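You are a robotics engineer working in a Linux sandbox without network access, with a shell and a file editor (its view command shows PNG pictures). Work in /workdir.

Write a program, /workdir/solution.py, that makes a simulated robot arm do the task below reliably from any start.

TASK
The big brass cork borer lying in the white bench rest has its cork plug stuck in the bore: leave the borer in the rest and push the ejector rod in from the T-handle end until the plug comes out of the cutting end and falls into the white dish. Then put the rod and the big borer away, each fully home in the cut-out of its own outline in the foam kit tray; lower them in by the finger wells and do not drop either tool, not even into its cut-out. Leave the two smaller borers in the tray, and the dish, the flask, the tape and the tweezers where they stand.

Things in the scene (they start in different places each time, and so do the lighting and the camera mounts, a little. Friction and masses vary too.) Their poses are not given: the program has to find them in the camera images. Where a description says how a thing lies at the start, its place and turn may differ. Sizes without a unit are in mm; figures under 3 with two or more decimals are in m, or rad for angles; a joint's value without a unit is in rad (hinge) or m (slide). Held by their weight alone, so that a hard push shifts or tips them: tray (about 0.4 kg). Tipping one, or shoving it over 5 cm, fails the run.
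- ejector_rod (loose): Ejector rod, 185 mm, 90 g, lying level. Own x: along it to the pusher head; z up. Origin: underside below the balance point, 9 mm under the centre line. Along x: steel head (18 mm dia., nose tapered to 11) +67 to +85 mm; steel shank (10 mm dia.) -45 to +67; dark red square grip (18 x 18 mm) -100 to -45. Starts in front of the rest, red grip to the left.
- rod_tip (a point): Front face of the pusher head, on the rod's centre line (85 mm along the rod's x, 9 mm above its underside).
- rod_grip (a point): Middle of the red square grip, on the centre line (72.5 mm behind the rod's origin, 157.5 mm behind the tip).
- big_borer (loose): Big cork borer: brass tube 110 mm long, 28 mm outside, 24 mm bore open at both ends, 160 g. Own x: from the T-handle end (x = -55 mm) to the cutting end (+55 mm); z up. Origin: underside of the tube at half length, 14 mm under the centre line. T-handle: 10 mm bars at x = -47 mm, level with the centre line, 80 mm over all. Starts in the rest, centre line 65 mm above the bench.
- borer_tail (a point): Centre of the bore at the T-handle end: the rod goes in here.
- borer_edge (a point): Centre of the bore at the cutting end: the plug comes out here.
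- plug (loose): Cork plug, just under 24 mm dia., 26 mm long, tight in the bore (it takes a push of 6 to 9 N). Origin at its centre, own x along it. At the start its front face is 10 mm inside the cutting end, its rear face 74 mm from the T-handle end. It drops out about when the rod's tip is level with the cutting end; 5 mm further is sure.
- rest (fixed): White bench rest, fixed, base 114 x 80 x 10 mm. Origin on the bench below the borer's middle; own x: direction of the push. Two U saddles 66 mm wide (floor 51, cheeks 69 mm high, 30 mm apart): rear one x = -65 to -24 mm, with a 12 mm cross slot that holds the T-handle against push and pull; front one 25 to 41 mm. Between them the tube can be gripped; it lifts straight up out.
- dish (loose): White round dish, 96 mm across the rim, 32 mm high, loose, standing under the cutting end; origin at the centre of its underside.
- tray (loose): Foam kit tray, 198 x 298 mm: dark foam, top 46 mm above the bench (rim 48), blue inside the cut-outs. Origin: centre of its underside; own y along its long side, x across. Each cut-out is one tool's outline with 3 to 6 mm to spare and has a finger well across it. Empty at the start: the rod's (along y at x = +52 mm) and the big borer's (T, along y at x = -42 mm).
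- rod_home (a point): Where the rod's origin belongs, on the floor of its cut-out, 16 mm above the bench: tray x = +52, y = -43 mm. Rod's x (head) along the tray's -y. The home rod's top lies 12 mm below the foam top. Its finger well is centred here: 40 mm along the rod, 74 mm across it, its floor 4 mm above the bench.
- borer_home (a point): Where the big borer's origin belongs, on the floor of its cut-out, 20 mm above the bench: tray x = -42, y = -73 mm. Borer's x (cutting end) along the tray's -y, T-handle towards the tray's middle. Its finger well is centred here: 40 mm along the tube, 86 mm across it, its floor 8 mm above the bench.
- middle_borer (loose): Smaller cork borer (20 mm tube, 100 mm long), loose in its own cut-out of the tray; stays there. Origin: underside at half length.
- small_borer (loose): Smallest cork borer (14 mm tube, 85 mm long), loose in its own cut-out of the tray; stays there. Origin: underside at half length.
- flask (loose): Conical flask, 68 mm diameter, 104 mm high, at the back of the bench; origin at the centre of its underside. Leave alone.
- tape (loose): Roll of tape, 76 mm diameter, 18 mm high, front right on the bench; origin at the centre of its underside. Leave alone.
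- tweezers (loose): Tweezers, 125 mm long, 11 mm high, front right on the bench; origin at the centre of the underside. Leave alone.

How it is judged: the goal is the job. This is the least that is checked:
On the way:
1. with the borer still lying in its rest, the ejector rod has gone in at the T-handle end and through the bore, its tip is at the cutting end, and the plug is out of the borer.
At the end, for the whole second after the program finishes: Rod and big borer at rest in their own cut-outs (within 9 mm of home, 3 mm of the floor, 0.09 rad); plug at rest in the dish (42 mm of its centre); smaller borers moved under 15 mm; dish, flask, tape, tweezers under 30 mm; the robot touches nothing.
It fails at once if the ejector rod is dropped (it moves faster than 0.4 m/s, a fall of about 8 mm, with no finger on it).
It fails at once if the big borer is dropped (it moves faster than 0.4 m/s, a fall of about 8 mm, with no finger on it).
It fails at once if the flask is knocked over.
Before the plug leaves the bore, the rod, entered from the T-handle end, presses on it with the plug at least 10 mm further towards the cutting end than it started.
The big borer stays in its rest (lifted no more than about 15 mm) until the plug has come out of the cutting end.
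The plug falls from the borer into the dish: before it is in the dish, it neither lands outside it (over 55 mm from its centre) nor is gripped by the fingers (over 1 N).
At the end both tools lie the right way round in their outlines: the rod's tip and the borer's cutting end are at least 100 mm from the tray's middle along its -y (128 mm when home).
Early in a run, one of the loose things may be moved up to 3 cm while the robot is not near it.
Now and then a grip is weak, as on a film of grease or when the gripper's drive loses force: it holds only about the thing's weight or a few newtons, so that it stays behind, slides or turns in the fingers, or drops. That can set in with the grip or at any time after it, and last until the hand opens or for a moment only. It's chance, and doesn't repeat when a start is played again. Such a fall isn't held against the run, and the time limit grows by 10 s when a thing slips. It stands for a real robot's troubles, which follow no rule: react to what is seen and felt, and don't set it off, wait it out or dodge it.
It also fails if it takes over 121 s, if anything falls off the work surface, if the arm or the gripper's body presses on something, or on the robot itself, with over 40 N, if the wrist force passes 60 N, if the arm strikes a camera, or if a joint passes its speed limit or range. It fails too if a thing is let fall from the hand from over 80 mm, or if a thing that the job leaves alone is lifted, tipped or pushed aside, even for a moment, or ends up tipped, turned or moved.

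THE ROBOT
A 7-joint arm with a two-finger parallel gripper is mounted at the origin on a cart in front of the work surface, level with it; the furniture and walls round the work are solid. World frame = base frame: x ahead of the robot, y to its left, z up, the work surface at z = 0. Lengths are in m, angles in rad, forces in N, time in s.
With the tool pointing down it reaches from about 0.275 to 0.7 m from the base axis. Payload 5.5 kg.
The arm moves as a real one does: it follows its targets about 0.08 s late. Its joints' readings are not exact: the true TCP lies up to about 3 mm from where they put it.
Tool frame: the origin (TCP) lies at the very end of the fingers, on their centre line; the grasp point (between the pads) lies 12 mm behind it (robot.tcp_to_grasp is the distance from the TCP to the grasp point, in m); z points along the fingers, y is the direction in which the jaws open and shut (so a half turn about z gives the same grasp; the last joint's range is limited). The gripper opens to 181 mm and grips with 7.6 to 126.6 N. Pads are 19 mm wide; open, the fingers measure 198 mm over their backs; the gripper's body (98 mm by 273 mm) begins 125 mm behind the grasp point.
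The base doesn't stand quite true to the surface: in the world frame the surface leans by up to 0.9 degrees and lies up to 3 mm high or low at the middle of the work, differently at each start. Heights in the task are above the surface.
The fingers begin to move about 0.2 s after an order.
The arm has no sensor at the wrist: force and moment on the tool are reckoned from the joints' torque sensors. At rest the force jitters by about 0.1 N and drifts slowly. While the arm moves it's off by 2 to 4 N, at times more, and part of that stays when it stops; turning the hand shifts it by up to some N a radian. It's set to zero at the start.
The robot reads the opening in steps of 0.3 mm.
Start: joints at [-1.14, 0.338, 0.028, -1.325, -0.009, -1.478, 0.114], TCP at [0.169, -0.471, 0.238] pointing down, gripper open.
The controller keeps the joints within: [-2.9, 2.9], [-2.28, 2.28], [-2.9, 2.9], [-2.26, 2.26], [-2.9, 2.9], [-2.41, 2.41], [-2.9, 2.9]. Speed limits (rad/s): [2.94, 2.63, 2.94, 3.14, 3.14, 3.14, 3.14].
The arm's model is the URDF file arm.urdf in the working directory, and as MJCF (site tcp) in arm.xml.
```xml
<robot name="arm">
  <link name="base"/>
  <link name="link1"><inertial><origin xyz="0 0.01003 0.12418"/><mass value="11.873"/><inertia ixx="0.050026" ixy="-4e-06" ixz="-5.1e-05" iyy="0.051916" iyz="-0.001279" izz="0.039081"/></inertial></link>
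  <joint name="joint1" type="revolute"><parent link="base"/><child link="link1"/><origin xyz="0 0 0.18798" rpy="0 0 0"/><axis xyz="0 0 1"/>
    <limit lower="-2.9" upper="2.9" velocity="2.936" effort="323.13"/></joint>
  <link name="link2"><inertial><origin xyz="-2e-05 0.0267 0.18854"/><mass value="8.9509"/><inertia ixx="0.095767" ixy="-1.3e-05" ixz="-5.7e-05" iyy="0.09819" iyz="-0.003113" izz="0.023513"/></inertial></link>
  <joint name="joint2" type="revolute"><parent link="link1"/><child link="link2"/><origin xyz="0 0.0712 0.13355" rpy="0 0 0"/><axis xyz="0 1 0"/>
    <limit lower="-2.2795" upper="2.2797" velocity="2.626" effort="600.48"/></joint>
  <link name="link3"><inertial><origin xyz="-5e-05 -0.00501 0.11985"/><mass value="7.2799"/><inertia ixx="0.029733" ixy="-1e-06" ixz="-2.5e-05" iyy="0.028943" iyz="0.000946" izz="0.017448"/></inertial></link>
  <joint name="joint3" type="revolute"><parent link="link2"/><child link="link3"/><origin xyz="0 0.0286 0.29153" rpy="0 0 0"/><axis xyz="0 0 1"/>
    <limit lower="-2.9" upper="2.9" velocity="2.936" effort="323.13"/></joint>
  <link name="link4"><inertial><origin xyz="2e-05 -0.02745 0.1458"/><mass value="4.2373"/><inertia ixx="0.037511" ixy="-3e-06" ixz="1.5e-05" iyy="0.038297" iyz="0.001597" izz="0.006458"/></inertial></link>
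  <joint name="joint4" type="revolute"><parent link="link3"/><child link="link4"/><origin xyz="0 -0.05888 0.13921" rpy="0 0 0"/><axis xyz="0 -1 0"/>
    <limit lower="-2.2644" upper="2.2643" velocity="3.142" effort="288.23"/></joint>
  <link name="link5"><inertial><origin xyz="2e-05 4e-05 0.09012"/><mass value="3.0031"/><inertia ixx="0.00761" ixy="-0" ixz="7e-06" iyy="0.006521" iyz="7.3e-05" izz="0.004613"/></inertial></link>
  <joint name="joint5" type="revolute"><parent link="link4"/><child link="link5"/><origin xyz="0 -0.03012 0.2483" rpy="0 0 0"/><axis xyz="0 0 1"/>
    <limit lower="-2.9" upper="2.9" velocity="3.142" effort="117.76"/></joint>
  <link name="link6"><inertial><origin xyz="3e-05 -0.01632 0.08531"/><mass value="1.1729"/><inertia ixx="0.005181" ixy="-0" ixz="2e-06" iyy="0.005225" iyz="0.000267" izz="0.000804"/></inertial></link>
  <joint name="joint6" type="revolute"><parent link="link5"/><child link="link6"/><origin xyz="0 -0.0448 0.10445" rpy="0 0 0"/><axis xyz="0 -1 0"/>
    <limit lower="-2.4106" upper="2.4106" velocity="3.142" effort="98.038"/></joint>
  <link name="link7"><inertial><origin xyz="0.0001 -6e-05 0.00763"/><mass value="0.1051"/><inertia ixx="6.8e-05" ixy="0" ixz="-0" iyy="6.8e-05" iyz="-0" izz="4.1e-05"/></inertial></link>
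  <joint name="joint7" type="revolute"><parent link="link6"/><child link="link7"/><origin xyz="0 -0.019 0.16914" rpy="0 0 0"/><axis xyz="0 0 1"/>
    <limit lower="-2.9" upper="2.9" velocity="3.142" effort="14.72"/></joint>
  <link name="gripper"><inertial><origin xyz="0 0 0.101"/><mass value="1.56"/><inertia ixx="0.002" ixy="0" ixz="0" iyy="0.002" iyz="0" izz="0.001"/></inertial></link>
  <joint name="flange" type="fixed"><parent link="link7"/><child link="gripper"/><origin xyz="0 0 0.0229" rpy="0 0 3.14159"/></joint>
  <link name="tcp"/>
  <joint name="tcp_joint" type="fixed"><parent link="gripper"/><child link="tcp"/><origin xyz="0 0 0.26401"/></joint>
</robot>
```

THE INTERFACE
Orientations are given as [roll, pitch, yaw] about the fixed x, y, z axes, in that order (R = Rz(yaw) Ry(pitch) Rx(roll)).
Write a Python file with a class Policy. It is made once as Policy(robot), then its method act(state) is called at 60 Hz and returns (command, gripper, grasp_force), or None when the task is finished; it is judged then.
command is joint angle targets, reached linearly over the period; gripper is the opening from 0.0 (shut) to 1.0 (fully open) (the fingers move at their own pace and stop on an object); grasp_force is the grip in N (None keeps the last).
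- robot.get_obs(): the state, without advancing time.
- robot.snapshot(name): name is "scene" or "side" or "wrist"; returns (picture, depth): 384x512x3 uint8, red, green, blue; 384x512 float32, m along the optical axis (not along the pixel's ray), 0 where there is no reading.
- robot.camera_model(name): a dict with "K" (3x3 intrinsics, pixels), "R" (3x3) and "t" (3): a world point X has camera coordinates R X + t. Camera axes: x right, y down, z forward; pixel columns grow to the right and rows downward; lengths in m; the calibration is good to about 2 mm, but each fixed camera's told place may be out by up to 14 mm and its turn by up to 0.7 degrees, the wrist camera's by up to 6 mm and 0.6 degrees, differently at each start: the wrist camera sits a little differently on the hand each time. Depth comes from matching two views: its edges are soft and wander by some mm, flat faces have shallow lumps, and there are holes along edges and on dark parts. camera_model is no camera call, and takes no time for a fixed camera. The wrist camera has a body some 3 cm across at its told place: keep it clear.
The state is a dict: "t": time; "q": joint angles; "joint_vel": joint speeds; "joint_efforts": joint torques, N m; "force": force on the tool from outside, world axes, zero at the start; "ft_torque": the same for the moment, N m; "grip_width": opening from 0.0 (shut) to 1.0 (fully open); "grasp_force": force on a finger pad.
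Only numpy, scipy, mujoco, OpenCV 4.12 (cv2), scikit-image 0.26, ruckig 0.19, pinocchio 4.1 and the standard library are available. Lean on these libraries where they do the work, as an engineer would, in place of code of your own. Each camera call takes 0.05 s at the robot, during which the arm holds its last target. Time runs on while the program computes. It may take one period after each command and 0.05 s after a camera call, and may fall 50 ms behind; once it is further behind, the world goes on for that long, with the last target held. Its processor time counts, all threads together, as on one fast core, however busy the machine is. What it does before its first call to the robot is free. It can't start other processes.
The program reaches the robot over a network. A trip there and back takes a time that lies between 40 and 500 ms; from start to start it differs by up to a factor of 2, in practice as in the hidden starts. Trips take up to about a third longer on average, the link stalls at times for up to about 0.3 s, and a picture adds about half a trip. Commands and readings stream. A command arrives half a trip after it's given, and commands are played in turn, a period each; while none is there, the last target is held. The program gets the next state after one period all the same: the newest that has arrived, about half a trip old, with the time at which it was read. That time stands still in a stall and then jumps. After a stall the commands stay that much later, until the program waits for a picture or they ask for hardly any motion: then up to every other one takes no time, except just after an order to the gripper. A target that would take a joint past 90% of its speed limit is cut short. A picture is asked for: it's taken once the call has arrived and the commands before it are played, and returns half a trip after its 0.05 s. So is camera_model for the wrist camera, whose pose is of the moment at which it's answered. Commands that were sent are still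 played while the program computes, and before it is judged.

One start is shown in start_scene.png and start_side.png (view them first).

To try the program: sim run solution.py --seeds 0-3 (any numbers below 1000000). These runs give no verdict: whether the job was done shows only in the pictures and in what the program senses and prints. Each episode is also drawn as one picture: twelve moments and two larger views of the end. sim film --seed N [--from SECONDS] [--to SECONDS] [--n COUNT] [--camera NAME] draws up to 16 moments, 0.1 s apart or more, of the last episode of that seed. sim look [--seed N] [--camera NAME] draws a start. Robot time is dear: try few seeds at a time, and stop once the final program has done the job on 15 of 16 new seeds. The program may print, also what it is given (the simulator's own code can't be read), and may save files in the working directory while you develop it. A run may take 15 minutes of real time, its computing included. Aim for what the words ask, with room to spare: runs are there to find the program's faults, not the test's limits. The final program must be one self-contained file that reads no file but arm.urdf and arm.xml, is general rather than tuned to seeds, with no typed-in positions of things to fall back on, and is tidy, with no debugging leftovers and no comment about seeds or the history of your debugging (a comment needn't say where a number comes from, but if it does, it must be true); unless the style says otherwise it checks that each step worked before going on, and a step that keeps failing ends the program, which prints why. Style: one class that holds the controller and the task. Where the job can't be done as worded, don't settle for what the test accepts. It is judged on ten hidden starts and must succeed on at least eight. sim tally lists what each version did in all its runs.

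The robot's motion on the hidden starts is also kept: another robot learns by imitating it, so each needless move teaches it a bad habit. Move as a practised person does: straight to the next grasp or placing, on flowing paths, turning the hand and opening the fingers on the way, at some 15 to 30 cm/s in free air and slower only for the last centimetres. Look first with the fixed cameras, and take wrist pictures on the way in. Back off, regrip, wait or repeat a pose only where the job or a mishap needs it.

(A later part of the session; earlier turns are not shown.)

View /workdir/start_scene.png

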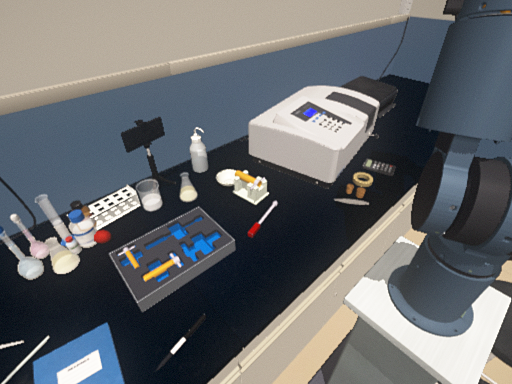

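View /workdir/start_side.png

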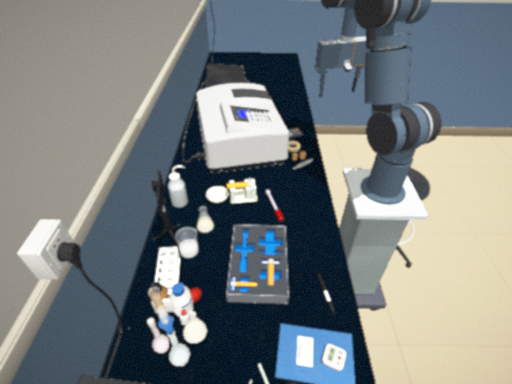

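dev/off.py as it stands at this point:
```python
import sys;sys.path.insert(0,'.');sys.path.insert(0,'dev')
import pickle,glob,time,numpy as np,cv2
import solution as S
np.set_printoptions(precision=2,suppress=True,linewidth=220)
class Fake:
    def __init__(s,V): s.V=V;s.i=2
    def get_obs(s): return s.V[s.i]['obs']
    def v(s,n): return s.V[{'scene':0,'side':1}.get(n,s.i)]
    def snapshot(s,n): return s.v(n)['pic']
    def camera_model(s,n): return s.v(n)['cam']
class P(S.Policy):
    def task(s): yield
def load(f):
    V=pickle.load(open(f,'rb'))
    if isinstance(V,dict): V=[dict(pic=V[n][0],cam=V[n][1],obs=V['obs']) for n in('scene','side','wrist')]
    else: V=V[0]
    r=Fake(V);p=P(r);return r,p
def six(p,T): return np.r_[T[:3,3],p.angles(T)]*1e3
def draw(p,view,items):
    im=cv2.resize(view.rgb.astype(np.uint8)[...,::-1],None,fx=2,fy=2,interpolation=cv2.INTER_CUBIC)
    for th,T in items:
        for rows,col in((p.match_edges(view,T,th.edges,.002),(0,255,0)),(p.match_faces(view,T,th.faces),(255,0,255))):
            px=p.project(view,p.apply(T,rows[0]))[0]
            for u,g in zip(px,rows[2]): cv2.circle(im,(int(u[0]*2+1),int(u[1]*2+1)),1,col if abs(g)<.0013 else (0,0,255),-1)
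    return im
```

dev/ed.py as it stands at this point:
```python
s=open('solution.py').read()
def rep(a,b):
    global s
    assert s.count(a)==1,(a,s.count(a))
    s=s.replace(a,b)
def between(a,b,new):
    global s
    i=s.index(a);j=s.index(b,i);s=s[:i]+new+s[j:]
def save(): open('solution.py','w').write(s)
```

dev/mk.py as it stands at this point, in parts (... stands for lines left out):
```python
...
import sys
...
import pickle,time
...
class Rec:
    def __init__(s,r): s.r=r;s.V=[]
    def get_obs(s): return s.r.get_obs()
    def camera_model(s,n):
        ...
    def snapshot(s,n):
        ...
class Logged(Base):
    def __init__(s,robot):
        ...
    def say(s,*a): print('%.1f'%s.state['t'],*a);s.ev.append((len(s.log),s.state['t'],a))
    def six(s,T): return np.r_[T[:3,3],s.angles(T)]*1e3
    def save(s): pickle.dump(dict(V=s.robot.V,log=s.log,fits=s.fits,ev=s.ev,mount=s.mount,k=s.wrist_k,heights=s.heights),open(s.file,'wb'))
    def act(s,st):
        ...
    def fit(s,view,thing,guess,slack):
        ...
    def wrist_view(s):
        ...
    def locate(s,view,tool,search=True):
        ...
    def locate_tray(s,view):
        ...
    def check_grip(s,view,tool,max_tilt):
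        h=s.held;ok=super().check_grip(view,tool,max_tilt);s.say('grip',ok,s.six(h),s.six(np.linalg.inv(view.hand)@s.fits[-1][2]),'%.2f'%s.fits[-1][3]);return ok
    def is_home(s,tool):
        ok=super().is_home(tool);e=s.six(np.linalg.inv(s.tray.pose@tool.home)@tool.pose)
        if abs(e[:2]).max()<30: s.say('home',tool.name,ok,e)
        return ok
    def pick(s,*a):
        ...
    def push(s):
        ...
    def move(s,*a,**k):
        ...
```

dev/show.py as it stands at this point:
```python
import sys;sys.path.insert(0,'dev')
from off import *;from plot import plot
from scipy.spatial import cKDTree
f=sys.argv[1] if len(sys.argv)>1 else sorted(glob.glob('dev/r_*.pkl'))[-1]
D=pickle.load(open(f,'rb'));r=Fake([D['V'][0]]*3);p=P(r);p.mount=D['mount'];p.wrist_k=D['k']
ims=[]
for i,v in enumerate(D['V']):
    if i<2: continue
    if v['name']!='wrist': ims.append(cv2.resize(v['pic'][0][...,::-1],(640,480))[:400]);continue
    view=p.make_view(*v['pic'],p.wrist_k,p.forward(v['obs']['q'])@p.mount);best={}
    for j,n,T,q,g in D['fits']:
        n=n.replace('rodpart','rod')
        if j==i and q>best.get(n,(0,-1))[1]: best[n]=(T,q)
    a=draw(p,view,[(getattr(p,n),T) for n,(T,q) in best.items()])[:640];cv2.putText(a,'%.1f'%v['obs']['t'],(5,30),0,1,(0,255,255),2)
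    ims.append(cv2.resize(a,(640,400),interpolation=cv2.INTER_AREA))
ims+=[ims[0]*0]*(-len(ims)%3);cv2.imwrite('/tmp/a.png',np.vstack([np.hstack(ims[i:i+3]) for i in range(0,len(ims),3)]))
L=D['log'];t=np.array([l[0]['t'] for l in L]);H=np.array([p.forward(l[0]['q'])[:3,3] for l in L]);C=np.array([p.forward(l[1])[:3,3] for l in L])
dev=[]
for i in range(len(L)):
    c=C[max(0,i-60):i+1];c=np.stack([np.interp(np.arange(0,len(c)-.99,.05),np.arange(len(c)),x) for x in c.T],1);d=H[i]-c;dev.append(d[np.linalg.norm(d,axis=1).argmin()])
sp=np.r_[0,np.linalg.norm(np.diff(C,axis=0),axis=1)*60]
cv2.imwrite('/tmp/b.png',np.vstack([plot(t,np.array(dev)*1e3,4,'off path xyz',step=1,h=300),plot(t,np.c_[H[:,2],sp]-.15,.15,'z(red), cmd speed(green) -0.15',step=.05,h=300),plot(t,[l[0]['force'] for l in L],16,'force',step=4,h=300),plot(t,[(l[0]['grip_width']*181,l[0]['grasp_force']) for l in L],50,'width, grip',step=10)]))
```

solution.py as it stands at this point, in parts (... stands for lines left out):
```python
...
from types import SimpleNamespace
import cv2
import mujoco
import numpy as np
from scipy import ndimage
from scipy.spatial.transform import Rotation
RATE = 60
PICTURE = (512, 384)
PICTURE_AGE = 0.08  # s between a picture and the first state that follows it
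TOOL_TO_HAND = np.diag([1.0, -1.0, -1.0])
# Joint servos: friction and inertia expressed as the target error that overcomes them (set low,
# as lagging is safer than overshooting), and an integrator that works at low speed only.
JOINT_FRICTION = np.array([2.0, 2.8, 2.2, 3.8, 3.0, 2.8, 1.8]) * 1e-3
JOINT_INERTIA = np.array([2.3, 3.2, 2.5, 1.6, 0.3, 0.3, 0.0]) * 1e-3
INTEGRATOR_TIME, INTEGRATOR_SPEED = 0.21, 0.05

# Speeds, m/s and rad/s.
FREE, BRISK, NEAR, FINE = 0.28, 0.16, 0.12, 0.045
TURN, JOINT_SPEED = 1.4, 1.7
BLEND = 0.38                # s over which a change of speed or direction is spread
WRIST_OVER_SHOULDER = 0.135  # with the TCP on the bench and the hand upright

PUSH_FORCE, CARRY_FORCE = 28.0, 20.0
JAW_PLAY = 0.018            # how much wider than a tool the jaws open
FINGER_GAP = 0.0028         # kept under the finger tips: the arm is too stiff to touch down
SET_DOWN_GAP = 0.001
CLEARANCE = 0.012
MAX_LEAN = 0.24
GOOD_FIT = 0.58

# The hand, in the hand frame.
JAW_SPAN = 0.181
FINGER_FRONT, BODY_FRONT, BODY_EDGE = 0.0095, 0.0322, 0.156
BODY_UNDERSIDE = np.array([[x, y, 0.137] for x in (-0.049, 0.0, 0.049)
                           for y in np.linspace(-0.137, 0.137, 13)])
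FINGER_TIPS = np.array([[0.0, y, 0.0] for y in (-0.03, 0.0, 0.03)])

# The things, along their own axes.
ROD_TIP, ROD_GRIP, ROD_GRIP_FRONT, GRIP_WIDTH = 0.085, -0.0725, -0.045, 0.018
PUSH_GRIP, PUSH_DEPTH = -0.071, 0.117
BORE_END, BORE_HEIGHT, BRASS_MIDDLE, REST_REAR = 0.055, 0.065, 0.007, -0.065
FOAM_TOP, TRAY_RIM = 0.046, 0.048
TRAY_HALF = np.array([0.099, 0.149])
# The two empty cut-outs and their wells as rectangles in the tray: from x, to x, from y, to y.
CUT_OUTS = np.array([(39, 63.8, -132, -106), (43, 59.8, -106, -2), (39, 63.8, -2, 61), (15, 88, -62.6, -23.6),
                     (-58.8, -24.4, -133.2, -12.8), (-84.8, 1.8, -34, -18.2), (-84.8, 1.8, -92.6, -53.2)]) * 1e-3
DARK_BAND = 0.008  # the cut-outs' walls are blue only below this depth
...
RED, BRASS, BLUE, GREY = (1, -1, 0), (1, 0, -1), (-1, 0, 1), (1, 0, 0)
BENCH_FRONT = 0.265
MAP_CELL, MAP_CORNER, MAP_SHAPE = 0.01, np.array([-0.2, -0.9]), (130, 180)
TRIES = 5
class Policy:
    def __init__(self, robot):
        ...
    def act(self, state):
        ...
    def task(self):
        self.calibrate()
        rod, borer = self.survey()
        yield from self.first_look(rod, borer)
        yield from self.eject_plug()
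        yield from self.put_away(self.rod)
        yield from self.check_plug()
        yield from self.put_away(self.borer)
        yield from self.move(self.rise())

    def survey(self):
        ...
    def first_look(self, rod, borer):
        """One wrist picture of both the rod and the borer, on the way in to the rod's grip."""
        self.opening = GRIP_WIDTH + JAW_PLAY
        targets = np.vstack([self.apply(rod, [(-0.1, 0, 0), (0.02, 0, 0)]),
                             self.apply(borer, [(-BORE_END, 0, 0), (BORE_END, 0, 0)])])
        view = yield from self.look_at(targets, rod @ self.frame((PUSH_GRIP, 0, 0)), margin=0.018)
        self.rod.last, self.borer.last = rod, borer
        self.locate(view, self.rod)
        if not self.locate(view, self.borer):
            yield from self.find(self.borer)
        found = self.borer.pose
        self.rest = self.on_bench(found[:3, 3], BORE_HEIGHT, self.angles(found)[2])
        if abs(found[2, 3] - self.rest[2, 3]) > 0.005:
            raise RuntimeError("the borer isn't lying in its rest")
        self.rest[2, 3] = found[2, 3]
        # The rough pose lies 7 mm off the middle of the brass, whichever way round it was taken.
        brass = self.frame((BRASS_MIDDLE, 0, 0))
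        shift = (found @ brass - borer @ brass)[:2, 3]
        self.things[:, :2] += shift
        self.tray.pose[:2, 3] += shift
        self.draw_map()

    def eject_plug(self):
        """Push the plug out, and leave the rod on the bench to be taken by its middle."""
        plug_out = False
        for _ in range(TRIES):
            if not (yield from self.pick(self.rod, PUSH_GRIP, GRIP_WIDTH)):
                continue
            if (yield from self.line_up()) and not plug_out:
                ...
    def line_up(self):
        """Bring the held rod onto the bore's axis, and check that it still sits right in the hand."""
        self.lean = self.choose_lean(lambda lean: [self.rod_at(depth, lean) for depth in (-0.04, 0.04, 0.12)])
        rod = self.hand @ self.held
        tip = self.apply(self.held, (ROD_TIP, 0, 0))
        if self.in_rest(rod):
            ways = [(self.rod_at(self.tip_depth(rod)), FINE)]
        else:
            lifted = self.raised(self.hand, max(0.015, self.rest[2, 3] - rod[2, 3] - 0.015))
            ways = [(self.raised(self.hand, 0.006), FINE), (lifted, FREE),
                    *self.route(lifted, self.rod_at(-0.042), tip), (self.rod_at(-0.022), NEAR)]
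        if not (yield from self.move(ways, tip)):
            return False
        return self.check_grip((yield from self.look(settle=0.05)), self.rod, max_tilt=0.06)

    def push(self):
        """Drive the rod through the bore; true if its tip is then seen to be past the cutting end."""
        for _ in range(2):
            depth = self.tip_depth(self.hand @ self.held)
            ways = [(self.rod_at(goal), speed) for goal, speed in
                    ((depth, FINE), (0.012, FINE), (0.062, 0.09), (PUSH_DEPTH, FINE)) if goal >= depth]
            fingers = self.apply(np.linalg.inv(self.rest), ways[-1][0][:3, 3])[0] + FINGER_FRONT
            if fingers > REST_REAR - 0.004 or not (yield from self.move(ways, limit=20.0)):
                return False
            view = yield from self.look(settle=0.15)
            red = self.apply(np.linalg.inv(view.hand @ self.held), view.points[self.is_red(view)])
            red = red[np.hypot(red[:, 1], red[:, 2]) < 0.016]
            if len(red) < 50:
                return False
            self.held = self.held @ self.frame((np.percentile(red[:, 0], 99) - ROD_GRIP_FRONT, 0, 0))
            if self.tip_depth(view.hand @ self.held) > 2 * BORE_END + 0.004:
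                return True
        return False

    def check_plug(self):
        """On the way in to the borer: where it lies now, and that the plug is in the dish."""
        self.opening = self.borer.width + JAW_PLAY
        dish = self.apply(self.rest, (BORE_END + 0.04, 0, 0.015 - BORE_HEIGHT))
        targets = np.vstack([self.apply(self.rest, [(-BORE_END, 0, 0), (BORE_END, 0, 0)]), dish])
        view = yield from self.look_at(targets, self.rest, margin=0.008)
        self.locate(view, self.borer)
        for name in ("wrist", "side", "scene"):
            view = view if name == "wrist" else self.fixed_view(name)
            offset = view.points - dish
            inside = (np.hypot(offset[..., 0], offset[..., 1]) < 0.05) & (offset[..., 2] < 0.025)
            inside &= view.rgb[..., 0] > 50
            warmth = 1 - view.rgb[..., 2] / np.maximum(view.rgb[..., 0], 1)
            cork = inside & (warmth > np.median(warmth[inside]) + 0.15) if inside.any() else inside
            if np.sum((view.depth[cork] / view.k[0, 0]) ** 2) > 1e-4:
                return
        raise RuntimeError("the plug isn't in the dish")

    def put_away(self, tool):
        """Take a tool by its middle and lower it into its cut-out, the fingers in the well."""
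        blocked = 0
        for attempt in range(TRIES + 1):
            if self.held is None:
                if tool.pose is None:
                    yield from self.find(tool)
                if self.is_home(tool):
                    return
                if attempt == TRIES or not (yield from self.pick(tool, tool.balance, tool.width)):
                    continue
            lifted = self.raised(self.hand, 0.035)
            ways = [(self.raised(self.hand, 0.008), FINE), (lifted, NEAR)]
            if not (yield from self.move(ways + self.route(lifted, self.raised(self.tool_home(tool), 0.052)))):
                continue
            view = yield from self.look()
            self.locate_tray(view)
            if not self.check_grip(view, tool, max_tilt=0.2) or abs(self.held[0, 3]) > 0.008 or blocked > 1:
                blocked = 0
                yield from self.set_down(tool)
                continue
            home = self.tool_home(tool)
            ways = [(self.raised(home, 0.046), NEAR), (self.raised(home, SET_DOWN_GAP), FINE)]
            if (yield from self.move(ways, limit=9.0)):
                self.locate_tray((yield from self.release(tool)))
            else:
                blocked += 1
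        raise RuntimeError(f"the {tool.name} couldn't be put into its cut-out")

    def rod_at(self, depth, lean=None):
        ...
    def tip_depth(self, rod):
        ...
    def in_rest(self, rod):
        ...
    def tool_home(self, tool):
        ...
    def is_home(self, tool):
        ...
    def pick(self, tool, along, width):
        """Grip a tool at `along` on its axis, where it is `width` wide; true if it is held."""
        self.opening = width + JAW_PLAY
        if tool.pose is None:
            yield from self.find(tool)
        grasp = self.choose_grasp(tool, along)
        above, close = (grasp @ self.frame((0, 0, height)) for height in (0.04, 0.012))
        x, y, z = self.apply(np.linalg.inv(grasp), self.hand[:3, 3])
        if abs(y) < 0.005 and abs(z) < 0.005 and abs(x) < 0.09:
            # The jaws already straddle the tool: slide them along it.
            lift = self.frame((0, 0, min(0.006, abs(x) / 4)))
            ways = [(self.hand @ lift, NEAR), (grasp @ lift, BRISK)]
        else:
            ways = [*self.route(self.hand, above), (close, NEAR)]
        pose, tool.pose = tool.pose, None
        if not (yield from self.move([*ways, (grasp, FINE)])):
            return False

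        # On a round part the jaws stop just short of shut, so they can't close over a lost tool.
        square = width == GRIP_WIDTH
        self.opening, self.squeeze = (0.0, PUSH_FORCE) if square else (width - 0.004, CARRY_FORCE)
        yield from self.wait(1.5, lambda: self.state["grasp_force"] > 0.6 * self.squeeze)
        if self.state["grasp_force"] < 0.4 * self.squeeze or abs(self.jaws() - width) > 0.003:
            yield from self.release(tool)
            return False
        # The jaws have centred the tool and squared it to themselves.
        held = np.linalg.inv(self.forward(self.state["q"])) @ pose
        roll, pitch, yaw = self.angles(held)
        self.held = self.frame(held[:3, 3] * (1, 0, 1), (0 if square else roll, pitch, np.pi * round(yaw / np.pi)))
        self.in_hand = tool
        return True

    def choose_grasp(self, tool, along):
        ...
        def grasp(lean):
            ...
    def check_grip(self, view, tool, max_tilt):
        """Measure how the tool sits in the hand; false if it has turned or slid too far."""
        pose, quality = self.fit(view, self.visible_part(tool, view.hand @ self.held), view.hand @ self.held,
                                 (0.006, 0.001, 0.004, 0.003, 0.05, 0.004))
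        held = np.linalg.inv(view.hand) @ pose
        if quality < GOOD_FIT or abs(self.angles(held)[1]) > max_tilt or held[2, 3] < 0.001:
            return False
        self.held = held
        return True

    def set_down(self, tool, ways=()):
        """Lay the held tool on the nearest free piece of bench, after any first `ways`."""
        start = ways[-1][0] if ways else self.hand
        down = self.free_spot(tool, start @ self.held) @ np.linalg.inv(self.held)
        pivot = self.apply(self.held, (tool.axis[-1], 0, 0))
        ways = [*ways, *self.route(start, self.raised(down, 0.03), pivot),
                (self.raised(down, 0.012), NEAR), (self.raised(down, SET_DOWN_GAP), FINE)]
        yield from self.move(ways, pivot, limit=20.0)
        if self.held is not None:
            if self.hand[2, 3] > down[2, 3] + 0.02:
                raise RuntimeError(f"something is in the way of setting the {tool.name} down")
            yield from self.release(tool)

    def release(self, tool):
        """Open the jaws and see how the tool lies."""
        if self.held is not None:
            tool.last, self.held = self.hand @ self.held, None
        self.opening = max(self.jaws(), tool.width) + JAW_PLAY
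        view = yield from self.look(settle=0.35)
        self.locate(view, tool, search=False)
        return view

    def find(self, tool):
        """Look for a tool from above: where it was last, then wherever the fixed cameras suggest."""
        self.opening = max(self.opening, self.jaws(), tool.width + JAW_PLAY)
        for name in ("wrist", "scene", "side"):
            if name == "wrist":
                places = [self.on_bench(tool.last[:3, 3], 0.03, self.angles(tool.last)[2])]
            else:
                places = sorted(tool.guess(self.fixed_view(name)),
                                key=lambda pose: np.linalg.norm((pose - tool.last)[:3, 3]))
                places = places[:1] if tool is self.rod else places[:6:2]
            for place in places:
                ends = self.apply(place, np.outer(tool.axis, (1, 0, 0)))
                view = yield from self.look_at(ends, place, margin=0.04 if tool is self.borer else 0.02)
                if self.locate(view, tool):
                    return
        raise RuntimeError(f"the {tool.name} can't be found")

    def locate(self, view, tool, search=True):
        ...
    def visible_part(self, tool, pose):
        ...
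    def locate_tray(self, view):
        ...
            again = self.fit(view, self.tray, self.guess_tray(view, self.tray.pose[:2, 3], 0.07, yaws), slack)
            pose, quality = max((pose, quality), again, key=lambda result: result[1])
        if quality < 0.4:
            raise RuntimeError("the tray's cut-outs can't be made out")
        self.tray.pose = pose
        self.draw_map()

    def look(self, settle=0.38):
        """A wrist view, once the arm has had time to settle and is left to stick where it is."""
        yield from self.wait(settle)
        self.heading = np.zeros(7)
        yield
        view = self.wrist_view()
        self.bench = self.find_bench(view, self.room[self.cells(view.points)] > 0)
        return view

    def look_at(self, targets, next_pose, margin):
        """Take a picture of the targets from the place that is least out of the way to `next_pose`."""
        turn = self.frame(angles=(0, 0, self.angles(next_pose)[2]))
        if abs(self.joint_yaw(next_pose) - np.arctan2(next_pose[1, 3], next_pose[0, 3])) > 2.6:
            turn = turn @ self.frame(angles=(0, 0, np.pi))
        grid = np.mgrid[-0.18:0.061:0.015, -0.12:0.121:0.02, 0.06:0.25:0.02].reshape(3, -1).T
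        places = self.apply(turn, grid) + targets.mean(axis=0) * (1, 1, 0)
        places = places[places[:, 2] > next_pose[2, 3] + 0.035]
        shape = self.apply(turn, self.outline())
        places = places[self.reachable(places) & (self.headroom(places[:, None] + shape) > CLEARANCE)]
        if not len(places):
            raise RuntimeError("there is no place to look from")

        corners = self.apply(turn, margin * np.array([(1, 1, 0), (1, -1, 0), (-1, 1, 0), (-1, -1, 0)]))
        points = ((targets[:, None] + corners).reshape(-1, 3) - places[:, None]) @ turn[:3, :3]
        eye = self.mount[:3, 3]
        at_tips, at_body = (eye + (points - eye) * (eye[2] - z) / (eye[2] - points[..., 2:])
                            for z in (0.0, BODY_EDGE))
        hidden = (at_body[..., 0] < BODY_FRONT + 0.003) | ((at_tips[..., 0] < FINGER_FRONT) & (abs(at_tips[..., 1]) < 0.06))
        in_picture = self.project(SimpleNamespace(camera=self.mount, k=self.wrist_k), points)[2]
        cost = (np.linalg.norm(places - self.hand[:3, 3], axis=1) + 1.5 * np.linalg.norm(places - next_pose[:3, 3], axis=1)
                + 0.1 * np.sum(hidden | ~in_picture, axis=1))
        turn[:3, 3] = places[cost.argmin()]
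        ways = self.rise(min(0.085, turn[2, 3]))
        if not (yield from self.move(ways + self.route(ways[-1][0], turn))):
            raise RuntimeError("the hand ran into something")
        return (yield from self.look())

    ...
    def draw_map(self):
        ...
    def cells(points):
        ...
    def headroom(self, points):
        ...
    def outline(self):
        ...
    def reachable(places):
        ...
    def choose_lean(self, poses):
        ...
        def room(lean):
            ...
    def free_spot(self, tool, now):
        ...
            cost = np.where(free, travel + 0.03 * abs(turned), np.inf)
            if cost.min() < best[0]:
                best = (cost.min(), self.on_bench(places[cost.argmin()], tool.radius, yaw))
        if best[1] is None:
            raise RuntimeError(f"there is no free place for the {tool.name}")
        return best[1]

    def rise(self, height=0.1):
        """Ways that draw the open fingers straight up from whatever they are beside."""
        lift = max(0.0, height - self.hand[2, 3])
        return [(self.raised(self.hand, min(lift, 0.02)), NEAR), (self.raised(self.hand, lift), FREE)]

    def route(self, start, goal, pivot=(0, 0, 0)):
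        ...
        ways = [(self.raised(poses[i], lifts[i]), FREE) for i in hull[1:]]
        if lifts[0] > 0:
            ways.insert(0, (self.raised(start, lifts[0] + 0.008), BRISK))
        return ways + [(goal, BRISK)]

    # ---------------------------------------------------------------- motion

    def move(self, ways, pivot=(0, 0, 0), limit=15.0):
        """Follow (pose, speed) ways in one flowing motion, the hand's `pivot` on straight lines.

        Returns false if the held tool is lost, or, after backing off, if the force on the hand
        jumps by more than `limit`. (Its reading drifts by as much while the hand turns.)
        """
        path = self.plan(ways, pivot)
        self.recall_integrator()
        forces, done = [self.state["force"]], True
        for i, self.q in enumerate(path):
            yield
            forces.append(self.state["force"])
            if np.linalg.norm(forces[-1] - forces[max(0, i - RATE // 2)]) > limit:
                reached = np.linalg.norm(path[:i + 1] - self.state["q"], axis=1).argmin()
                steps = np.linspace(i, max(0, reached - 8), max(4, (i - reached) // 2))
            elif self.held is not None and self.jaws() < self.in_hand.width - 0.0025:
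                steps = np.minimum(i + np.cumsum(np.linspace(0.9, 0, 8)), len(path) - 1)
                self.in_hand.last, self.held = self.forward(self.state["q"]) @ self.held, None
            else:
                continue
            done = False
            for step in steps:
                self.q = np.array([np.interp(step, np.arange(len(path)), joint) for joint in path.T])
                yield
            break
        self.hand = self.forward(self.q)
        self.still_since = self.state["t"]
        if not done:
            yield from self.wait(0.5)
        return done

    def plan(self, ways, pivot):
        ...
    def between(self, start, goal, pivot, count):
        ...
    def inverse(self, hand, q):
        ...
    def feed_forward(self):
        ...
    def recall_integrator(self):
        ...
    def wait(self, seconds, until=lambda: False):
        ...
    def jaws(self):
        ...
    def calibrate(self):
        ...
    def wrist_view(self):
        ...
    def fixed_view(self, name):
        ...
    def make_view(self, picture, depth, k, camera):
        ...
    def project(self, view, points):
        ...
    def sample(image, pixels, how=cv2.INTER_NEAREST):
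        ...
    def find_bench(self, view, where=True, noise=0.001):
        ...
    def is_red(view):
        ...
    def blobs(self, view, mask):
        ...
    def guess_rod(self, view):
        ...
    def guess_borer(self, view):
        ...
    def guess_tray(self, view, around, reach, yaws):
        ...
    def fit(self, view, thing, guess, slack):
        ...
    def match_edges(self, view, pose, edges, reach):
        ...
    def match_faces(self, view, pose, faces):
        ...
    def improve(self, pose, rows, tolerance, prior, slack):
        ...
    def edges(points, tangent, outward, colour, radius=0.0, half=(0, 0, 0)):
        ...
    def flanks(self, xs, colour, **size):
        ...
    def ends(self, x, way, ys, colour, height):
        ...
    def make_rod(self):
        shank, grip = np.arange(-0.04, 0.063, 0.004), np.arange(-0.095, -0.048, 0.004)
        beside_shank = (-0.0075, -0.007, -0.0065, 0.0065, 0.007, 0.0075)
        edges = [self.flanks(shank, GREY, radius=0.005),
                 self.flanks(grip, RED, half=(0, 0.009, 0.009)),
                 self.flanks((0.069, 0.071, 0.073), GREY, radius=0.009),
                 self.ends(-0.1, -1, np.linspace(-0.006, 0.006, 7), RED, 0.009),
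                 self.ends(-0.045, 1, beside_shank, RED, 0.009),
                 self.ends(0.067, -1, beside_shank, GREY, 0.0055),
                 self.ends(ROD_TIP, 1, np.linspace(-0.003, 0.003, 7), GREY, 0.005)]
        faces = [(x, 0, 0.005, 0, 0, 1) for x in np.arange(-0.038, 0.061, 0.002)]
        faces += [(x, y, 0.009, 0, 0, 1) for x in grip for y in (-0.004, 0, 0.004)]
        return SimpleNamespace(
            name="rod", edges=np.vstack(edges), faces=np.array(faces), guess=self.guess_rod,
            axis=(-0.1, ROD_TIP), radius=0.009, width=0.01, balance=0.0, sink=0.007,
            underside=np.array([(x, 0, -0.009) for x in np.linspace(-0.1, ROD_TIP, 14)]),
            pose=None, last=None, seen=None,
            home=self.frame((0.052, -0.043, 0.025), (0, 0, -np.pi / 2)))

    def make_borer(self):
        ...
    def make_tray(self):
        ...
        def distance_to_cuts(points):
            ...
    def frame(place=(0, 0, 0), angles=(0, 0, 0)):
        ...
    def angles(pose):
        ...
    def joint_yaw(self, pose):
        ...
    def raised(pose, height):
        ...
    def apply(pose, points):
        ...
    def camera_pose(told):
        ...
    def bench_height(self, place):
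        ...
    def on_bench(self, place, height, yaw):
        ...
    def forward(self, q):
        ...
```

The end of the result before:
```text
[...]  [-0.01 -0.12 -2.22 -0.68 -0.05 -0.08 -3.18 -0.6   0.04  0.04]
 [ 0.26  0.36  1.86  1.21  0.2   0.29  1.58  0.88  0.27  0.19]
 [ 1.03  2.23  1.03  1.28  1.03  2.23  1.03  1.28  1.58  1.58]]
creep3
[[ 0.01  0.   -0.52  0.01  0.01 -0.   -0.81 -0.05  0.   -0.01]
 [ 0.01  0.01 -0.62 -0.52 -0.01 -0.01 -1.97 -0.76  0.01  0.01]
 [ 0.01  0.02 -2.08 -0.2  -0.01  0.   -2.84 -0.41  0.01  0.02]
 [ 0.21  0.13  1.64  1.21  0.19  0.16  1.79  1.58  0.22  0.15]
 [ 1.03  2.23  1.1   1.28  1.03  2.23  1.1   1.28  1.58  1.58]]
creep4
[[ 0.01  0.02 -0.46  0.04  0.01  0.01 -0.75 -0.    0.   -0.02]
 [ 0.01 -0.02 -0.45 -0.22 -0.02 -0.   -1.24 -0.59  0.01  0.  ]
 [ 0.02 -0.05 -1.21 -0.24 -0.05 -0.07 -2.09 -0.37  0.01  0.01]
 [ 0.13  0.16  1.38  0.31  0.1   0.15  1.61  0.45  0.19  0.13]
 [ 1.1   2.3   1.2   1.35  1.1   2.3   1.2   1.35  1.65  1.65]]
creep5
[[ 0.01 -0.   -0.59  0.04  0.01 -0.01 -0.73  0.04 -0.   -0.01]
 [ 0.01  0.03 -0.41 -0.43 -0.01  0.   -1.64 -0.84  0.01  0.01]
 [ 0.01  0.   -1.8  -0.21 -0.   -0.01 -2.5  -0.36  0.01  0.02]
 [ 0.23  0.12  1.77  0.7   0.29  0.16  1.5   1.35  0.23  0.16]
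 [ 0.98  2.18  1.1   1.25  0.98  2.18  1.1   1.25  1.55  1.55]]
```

```bash
cd /workdir; cat > /tmp/t12.py <<'E'
import sys;sys.path.insert(0,'dev')
from off import *
rows=[]
for f in sorted(glob.glob('dev/r_*.pkl')):
  D=pickle.load(open(f,'rb'));p=P(Fake([D['V'][0]]*3));p.mount=D['mount'];p.wrist_k=D['k'];ims=[]
  for i in(2,3,5):
    c=[(q,T) for j,n,T,q,g in D['fits'] if j==i and n=='rod']
    if not c: continue
    T=max(c,key=lambda a:a[0])[1];v=D['V'][i];ob=v['obs'];view=p.make_view(*v['pic'],p.wrist_k,p.forward(ob['q']-(0 if '2198' in f else .05)*ob['joint_vel'])@p.mount);view.rgb=v['pic'][0]
    y,x=np.mgrid[-.016:.016:.000125,-.11:-.03:.000125];a=p.sample(view.rgb,p.project(view,p.apply(T,np.dstack([x,y,x*0+.009])))[0],cv2.INTER_CUBIC)[...,::-1].copy()
    a[:30,::40]=(0,255,0);a[:60,[80,520]]=(0,255,255);ims.append(a)
  if len(ims)==3: rows.append(np.hstack(ims))
cv2.imwrite('/tmp/a.png',np.vstack(rows))
E
python /tmp/t12.py
```

View /tmp/a.png

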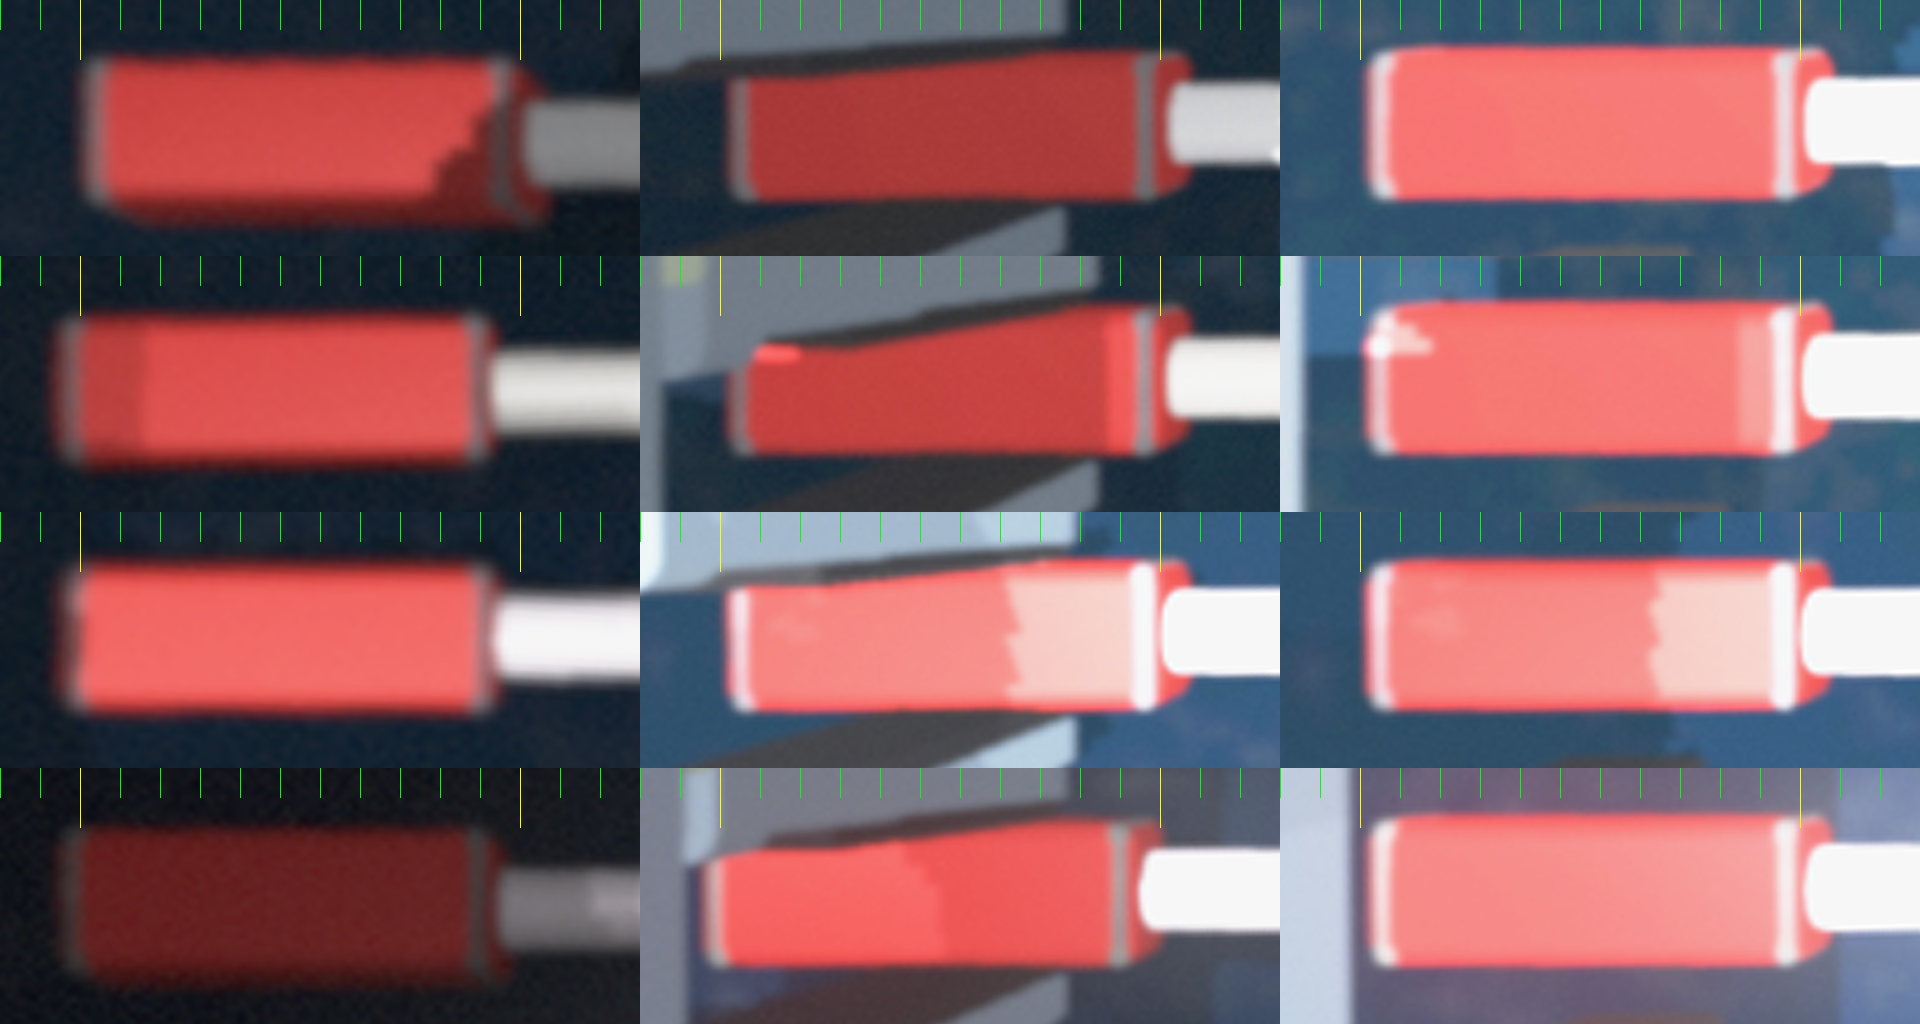

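```bash
cd /workdir; python - <<'E'
import sys;sys.path.insert(0,'dev')
from ed import *
between("                 self.ends(-0.1, -1,","                 self.ends(0.067","""                 self.edges([(-0.097, y, 0.009) for y in across], (0, 1, 0), (-1, 0, 0), RED),
                 self.edges([(ROD_RED_FRONT, y, 0.009) for y in across], (0, 1, 0), (1, 0, 0), RED),
""")
rep("        beside_shank = (-0.0075, -0.007, -0.0065, 0.0065, 0.007, 0.0075)\n","        across = np.linspace(-0.006, 0.006, 8)\n")
rep("self.ends(0.067, -1, beside_shank, GREY, 0.0055)","self.ends(0.067, -1, (-0.0075, -0.0065, 0.0065, 0.0075), GREY, 0.0055)")
rep("ROD_TIP, ROD_GRIP, ROD_GRIP_FRONT, GRIP_WIDTH = 0.085, -0.0725, -0.045, 0.018","ROD_TIP, ROD_GRIP, ROD_RED_FRONT, GRIP_WIDTH = 0.085, -0.0725, -0.048, 0.018")
rep("PUSH_GRIP, PUSH_DEPTH = -0.071, 0.117","PUSH_GRIP, PUSH_DEPTH = -0.071, 0.118")
between("            view = yield from self.look(settle=0.15)","        return False\n\n    def check_plug","""            if not self.check_slide((yield from self.glance())):
                return False
            if self.tip_depth(self.hand @ self.held) > 2 * BORE_END + 0.004:
                return True
""")
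rep("self.check_grip((yield from self.look(settle=0.05)), self.rod, max_tilt=0.06)","self.check_grip((yield from self.glance()), self.rod, max_tilt=0.06)")
rep("    def set_down(self",'''    def check_slide(self, view):
        """Measure how far the rod, deep in the bore, has slid in the hand; false if it isn't seen."""
        rod = view.hand @ self.held
        red = self.apply(np.linalg.inv(rod), view.points[self.is_red(view)])
        red = red[np.hypot(red[:, 1], red[:, 2]) < 0.016]
        if len(red) < 30:
            return False
        guesses = [rod, rod @ self.frame((np.percentile(red[:, 0], 95) - ROD_RED_FRONT, 0, 0))]
        pose, quality = max((self.fit(view, self.visible_part(self.rod, guess), guess, GRIP_SLACK) for guess in guesses),
                            key=lambda result: result[1])
        self.held = self.held @ self.frame(((np.linalg.inv(rod) @ pose)[0, 3], 0, 0))
        return quality > 0.45

    def set_down(self''')
rep("""        pose, quality = self.fit(view, self.visible_part(tool, view.hand @ self.held), view.hand @ self.held,
                                 (0.006, 0.001, 0.004, 0.003, 0.05, 0.004))
""","""        guess = view.hand @ self.held
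        pose, quality = self.fit(view, self.visible_part(tool, guess), guess, GRIP_SLACK)
""")
rep("GOOD_FIT = 0.58\n","GOOD_FIT = 0.58\nGRIP_SLACK = (0.006, 0.001, 0.004, 0.003, 0.05, 0.004)  # how far a tool may be off in the jaws, m and rad\n")
between("    def look(self","    def look_at",'''    def glance(self):
        """A wrist view of the held tool, for which the arm needn't have settled."""
        yield from self.wait(0.08)
        self.heading = np.zeros(7)
        yield
        return self.wrist_view()

    def look(self):
        """A wrist view once the arm has settled; it also measures the bench."""
        yield from self.wait(0.3)
        view = yield from self.glance()
        self.bench = self.find_bench(view, self.room[self.cells(view.points)] > 0)
        return view

''')
rep("self.look(settle=0.35)","self.look()")
between('''        """One wrist picture of both''',"        found = self.borer.pose",'''        """Wrist pictures on the way in: of the borer, then of the rod from close above its grip."""
        self.opening = GRIP_WIDTH + JAW_PLAY
        self.rod.last, self.borer.last = rod, borer
        over_grip = self.frame((PUSH_GRIP - 0.025, 0, 0.045))
        ends = self.apply(borer, [(-BORE_END, 0, 0), (BORE_END, 0, 0)])
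        view = yield from self.look_at(ends, rod @ over_grip, margin=0.02)
        self.locate(view, self.rod)
        if not self.locate(view, self.borer):
            yield from self.find(self.borer)
''')
rep("""        self.tray.pose[:2, 3] += shift
        self.draw_map()
""","""        self.tray.pose[:2, 3] += shift
        self.draw_map()

        # Until the hand is near it, the rod may still be moved.
        if self.rod.pose is None:
            rod[:2, 3] += shift
        if np.linalg.norm((self.hand - self.rod.last @ over_grip)[:3, 3]) > 0.03 or self.rod.pose is None:
            yield from self.go(self.route(self.hand, self.rod.last @ over_grip))
            self.locate((yield from self.look()), self.rod)
""")
rep("        # The rough pose lies 7 mm off the middle of the brass, whichever way round it was taken.\n","        # The fixed camera's error shows in where it put the middle of the brass.\n")
rep("""        if not (yield from self.move(ways + self.route(ways[-1][0], turn))):
            raise RuntimeError("the hand ran into something")
""","""        yield from self.go(ways + self.route(ways[-1][0], turn))
""")
rep("    def move(self",'''    def go(self, ways):
        """A move of the empty hand through free air."""
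        if not (yield from self.move(ways)):
            raise RuntimeError("the hand ran into something")

    def move(self''')
rep("yield from self.move(self.rise())","yield from self.go(self.rise())")
rep("places = places[places[:, 2] > next_pose[2, 3] + 0.035]","places = places[places[:, 2] > next_pose[2, 3]]")
rep("self.look_at(targets, self.rest, margin=0.008)","self.look_at(targets, self.raised(self.rest, 0.035), margin=0.008)")
rep("self.look_at(ends, place, margin=0.04 if tool is self.borer else 0.02)","self.look_at(ends, self.raised(place, 0.06), margin=0.04 if tool is self.borer else 0.02)")
rep("    def rise(self",'''    def land(self, pose, speed=NEAR):
        """The last ways down to a pose, ever slower so that the servos don't overshoot it."""
        return [(self.raised(pose, 0.012), speed), (self.raised(pose, 0.004), FINE), (pose, CREEP)]

    def rise(self''')
rep("FREE, BRISK, NEAR, FINE = 0.28, 0.16, 0.12, 0.045","FREE, BRISK, NEAR, FINE, CREEP = 0.28, 0.16, 0.12, 0.05, 0.018")
between("        above, close = ","            return False\n\n        # On a round",'''        x, y, z = self.apply(np.linalg.inv(grasp), self.hand[:3, 3])
        if abs(y) > 0.005 or abs(z) > 0.005 or abs(x) > 0.09:
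            ways = self.route(self.hand, grasp @ self.frame((0, 0, 0.04))) + self.land(grasp)
        elif abs(x) > 0.005:  # the jaws already straddle the tool: slide them along it
            ways = [(self.raised(self.hand, 0.012), NEAR), *self.land(grasp, FREE)]
        else:
            ways = [(grasp, CREEP)]
        pose, tool.pose = tool.pose, None
        if not (yield from self.move(ways)):
''')
rep("""self.raised(down, 0.03), pivot),
                (self.raised(down, 0.012), NEAR), (self.raised(down, SET_DOWN_GAP), FINE)]""","""self.raised(down, 0.03), pivot), *self.land(self.raised(down, SET_DOWN_GAP))]""")
rep("[(self.raised(home, 0.046), NEAR), (self.raised(home, SET_DOWN_GAP), FINE)]","[(self.raised(home, 0.044), NEAR), *self.land(self.raised(home, SET_DOWN_GAP), FINE)]")
rep("SET_DOWN_GAP = 0.001","SET_DOWN_GAP = 0.0012")
rep("PUSH_FORCE, CARRY_FORCE = 28.0, 20.0","PUSH_FORCE, CARRY_FORCE = 25.0, 16.0")
rep("FINGER_GAP = 0.0028 ","FINGER_GAP = 0.003  ")
save()
E
sed -i 's/s.look(.5)/s.look()/' dev/final_look.py
sed -i "s/    def is_home(s,tool):/    def check_slide(s,view):\n        n=len(s.fits);ok=super().check_slide(view);s.say('slide',ok,s.six(s.held)[0].round(1),[round(float(f[3]),2) for f in s.fits[n:]]);return ok\n    def is_home(s,tool):/" dev/mk.py
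sed -i "s/p.forward(v\['obs'\]\['q'\])@p.mount/p.forward(v['obs']['q']-S.PICTURE_AGE*v['obs']['joint_vel'])@p.mount/" dev/show.py
mkdir -p dev/old; mv dev/r_*.pkl dev/old; python dev/mk.py dev/final_look.py; sim run dev/run.py --seeds 4-6
```

```text
seed 4: ran (43.69 s, 1.66 s of it while the program computed)
  peaks (forces smoothed over 0.04 s; joint_speed as a share of its limit): {'wrist_N': 8.79, 'joint_speed': 0.54}
  printed:
    dev/r_22079422.pkl
    4.8 locate rod [  556.4    -5.9     9.6     0.1     2.6 -1502.1] [0.31, 0.95]
    4.8 locate borer [671.1   5.4  64.2   4.2  18.5   2.4] [0.16, 0.53, 1.0]
    6.4 locate rod [  556.6    -6.1    10.1     0.     -0.  -1506.5] [0.96, 0.96]
    8.1 pick rod True w 17.8 F 25.4 roll -0.00
    11.3 grip True [70.8 -0.   5.8  0.   0.1  0. ] [70.9  0.1  5.9 -0.   3.2 -0.6] 0.95
    14.6 slide True 70.9 [0.94, 0.94]
    14.6 push True 118.0 lean -0.24
    17.9 locate rod [476.5  35.   11.5  -0.9  11.5   2.1] [0.97]
    19.7 pick rod True w 9.6 F 16.0 roll -0.00
    22.4 tray [569.4 322.7   0.5  -1.3  12.1  47.4] [0.93]
    22.4 grip True [-0.4 -0.   5.8 -1.4  0.9 -0. ] [ 0.1  0.1  5.5 -1.4 -2.9  0.3] 0.75
    24.7 locate rod [  623.8   282.4    24.6   -12.1    -0.7 -1520.9] [0.86]
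    24.7 tray [569.5 322.2   0.3  -0.8  11.6  45.6] [0.91]
    24.7 home rod True [-0.7  0.1 -0.1 -0.5  0.   4.2]
    27.4 locate borer [672.3   4.5  64.4   1.   11.1  -5.8] [0.99, 0.51, 0.99]
    29.4 pick borer True w 28.4 F 14.0 roll -0.24
    30.9 MOVE ABORTED lost [625.5  78.7  95.7]
    32.5 locate borer [670.2   4.9  64.6   5.5   8.9  -0.6] [0.05, 0.53, 0.97]
    34.6 pick borer True w 28.4 F 14.0 roll -0.24
    37.3 tray [568.6 323.5   0.5   1.   13.5  47.7] [0.85]
    37.3 grip True [  3.8   0.    9.9 245.4   0.5   0. ] [  3.2  -0.    9.7 245.4   3.9   0.6] 0.86
    39.6 locate borer [  530.9   248.8    34.8    -8.1     1.2 -1526.1] [0.86]
    39.6 tray [569.3 323.    0.9   4.1  11.9  46. ] [0.78]
    39.6 home borer True [-0.8 -0.2 -0.3  3.8 -2.9 -1.3]
    40.5 DONE
    42.0 home rod True [-0.   0.8 -0.3  1.3  0.7 12.2]
    42.0 home borer True [ 0.6 -0.2 -0.2  3.9 -1.2 -2.5]
    42.0 END
seed 5: ran (44.86 s, 1.88 s of it while the program computed)
  peaks (forces smoothed over 0.04 s; joint_speed as a share of its limit): {'wrist_N': 7.16, 'joint_speed': 0.54}
  printed:
    dev/r_22079422.pkl
    5.2 locate rod [  460.5    58.6     5.3    -0.1    17.  -2030.3] [0.45, 0.93]
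    5.2 locate borer [626.  112.2  61.3   7.7  10.6 -38.8] [0.38, 0.53, 0.95]
    6.9 locate rod [  433.4    67.5     6.1    -0.1    11.3 -2032.8] [0.02, 0.83]
    8.7 pick rod True w 17.8 F 25.3 roll 0.00
    11.4 grip False [70.9  0.   6.6  0.   0.8  0. ] [71.1  0.4  0.2 -0.  80.8  0. ] 0.63
    13.6 locate rod [ 450.1   87.7    6.2   10.4   10.  -551.3] [0.86]
    14.8 pick rod True w 17.8 F 20.5 roll 0.00
    16.6 grip True [71.3 -0.   6.1  0.  -0.2  0. ] [71.3  0.5  5.8  0.   4.   0.1] 0.85
    19.9 slide True 67.9 [0.96, 0.96]
    19.9 push True 114.6 lean 0.00
    23.2 locate rod [434.9 118.4   6.7  12.6   4.7 -46.6] [0.8]
    25.1 pick rod True w 9.6 F 16.0 roll -0.00
    27.9 tray [ 548.8  401.8    0.8   13.5    9.5 -176.5] [0.89]
    27.9 grip True [-0.6 -0.   5.8 11.9  1.2  0. ] [-3.2 -0.1  5.8 11.9 -4.7 -0.1] 0.77
    30.3 locate rod [  593.1   349.1    24.8    -9.3    10.5 -1735.4] [0.79]
    30.3 tray [ 549.1  401.1    0.7   11.4    8.2 -176.3] [0.91]
    30.3 home rod True [ 0.2  0.3  0.  -1.3 -0.9 11.7]
    33.1 locate borer [627.3 110.5  61.6  13.9   4.9 -47.2] [0.99, 0.53, 0.99]
    35.2 pick borer True w 27.9 F 17.4 roll -0.00
    38.2 tray [ 547.7  401.2   -0.1   12.4   10.2 -175.4] [0.76]
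    38.2 grip True [ 4.3 -0.  10.1 13.7 -0.3  0. ] [ 4.1  0.1 10.2 13.7 -7.1  0. ] 0.82
    40.6 locate borer [  493.7   335.9    34.1   -10.2    14.2 -1747.8] [0.84]
    40.6 tray [ 547.9  400.8    0.6   11.6    9.5 -175.2] [0.74, 0.74]
    40.6 home borer True [-0.1 -0.4 -0.  -0.7  2.7 -1.7]
    41.6 DONE
    43.1 home rod True [ 0.1  1.2 -0.3 -2.  -4.4 10.7]
    43.1 home borer True [ 0.5 -1.2 -0.1  4.8  2.6  3.6]
    43.1 END
seed 6: ran (39.57 s, 1.49 s of it while the program computed)
  peaks (forces smoothed over 0.04 s; joint_speed as a share of its limit): {'wrist_N': 3.8, 'joint_speed': 0.54}
  printed:
    dev/r_22079434.pkl
    5.0 locate rod [  469.9    -8.8     9.7     0.1     8.  -1735.9] [0.17, 0.89]
    5.0 locate borer [611.5 144.6  65.   -4.1  14.5 310.6] [0.45, 0.54, 0.89]
    6.8 locate rod [  469.8    -6.2    10.3     0.      5.2 -1741.3] [0.71, 0.87]
    8.5 pick rod True w 17.8 F 20.0 roll 0.00
    11.3 grip True [70.7 -0.   5.9  0.   0.2  0. ] [71.2  0.6  5.8  0.   3.8  0.1] 0.73
    14.6 slide True 74.2 [0.96, 0.96]
    14.6 push True 121.0 lean 0.00
    18.0 locate rod [423.1  88.6  11.7   8.7  11.1 309.8] [0.81]
    19.7 pick rod True w 9.6 F 9.7 roll -0.00
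    22.7 tray [500.  426.9   2.2   5.1  14.1 -26.3] [0.94]
    22.7 grip True [-0.5 -0.   5.7  8.7  1.1  0. ] [ 3.  -0.   5.8  8.7  7.3  0.3] 0.75
    25.0 locate rod [  551.2   381.1    26.3   -14.1     7.  -1598.7] [0.79]
    25.0 tray [500.4 426.2   2.1   4.3  11.9 -25. ] [0.91]
    25.0 home rod True [ 0.7 -0.4  0.  -2.2  2.8 -2.7]
    28.0 locate borer [611.8 144.   64.4  33.1  18.6 308. ] [0.95, 0.53, 0.95]
    30.1 pick borer True w 27.9 F 16.0 roll -0.00
    33.1 tray [499.  425.8   1.    2.6  14.1 -27.3] [0.79]
    33.1 grip True [ 3.8  0.  10.  33.3  0.5 -0. ] [ 4.  -0.  10.6 33.3 -6.7  0. ] 0.88
    35.5 locate borer [  455.4   353.6    36.5   -14.1     0.1 -1596.2] [0.88]
    35.5 tray [499.  426.3   2.4   5.2  13.8 -26.4] [0.71, 0.71]
    35.5 home borer True [ 0.6 -0.2 -0.1 -0.3 -5.1  1.1]
    36.3 DONE
    37.8 home rod True [-1.   0.3 -0.1 -0.4  2.7  5.4]
    37.8 home borer True [ 1.5 -1.  -0.1  4.2 -1.3  3.4]
    37.8 END
seed 4 drawn, picture: /workdir/pics/film_18_4.png
seed 5 drawn, picture: /workdir/pics/film_18_5.png
seed 6 drawn, picture: /workdir/pics/film_18_6.png
3 run
```

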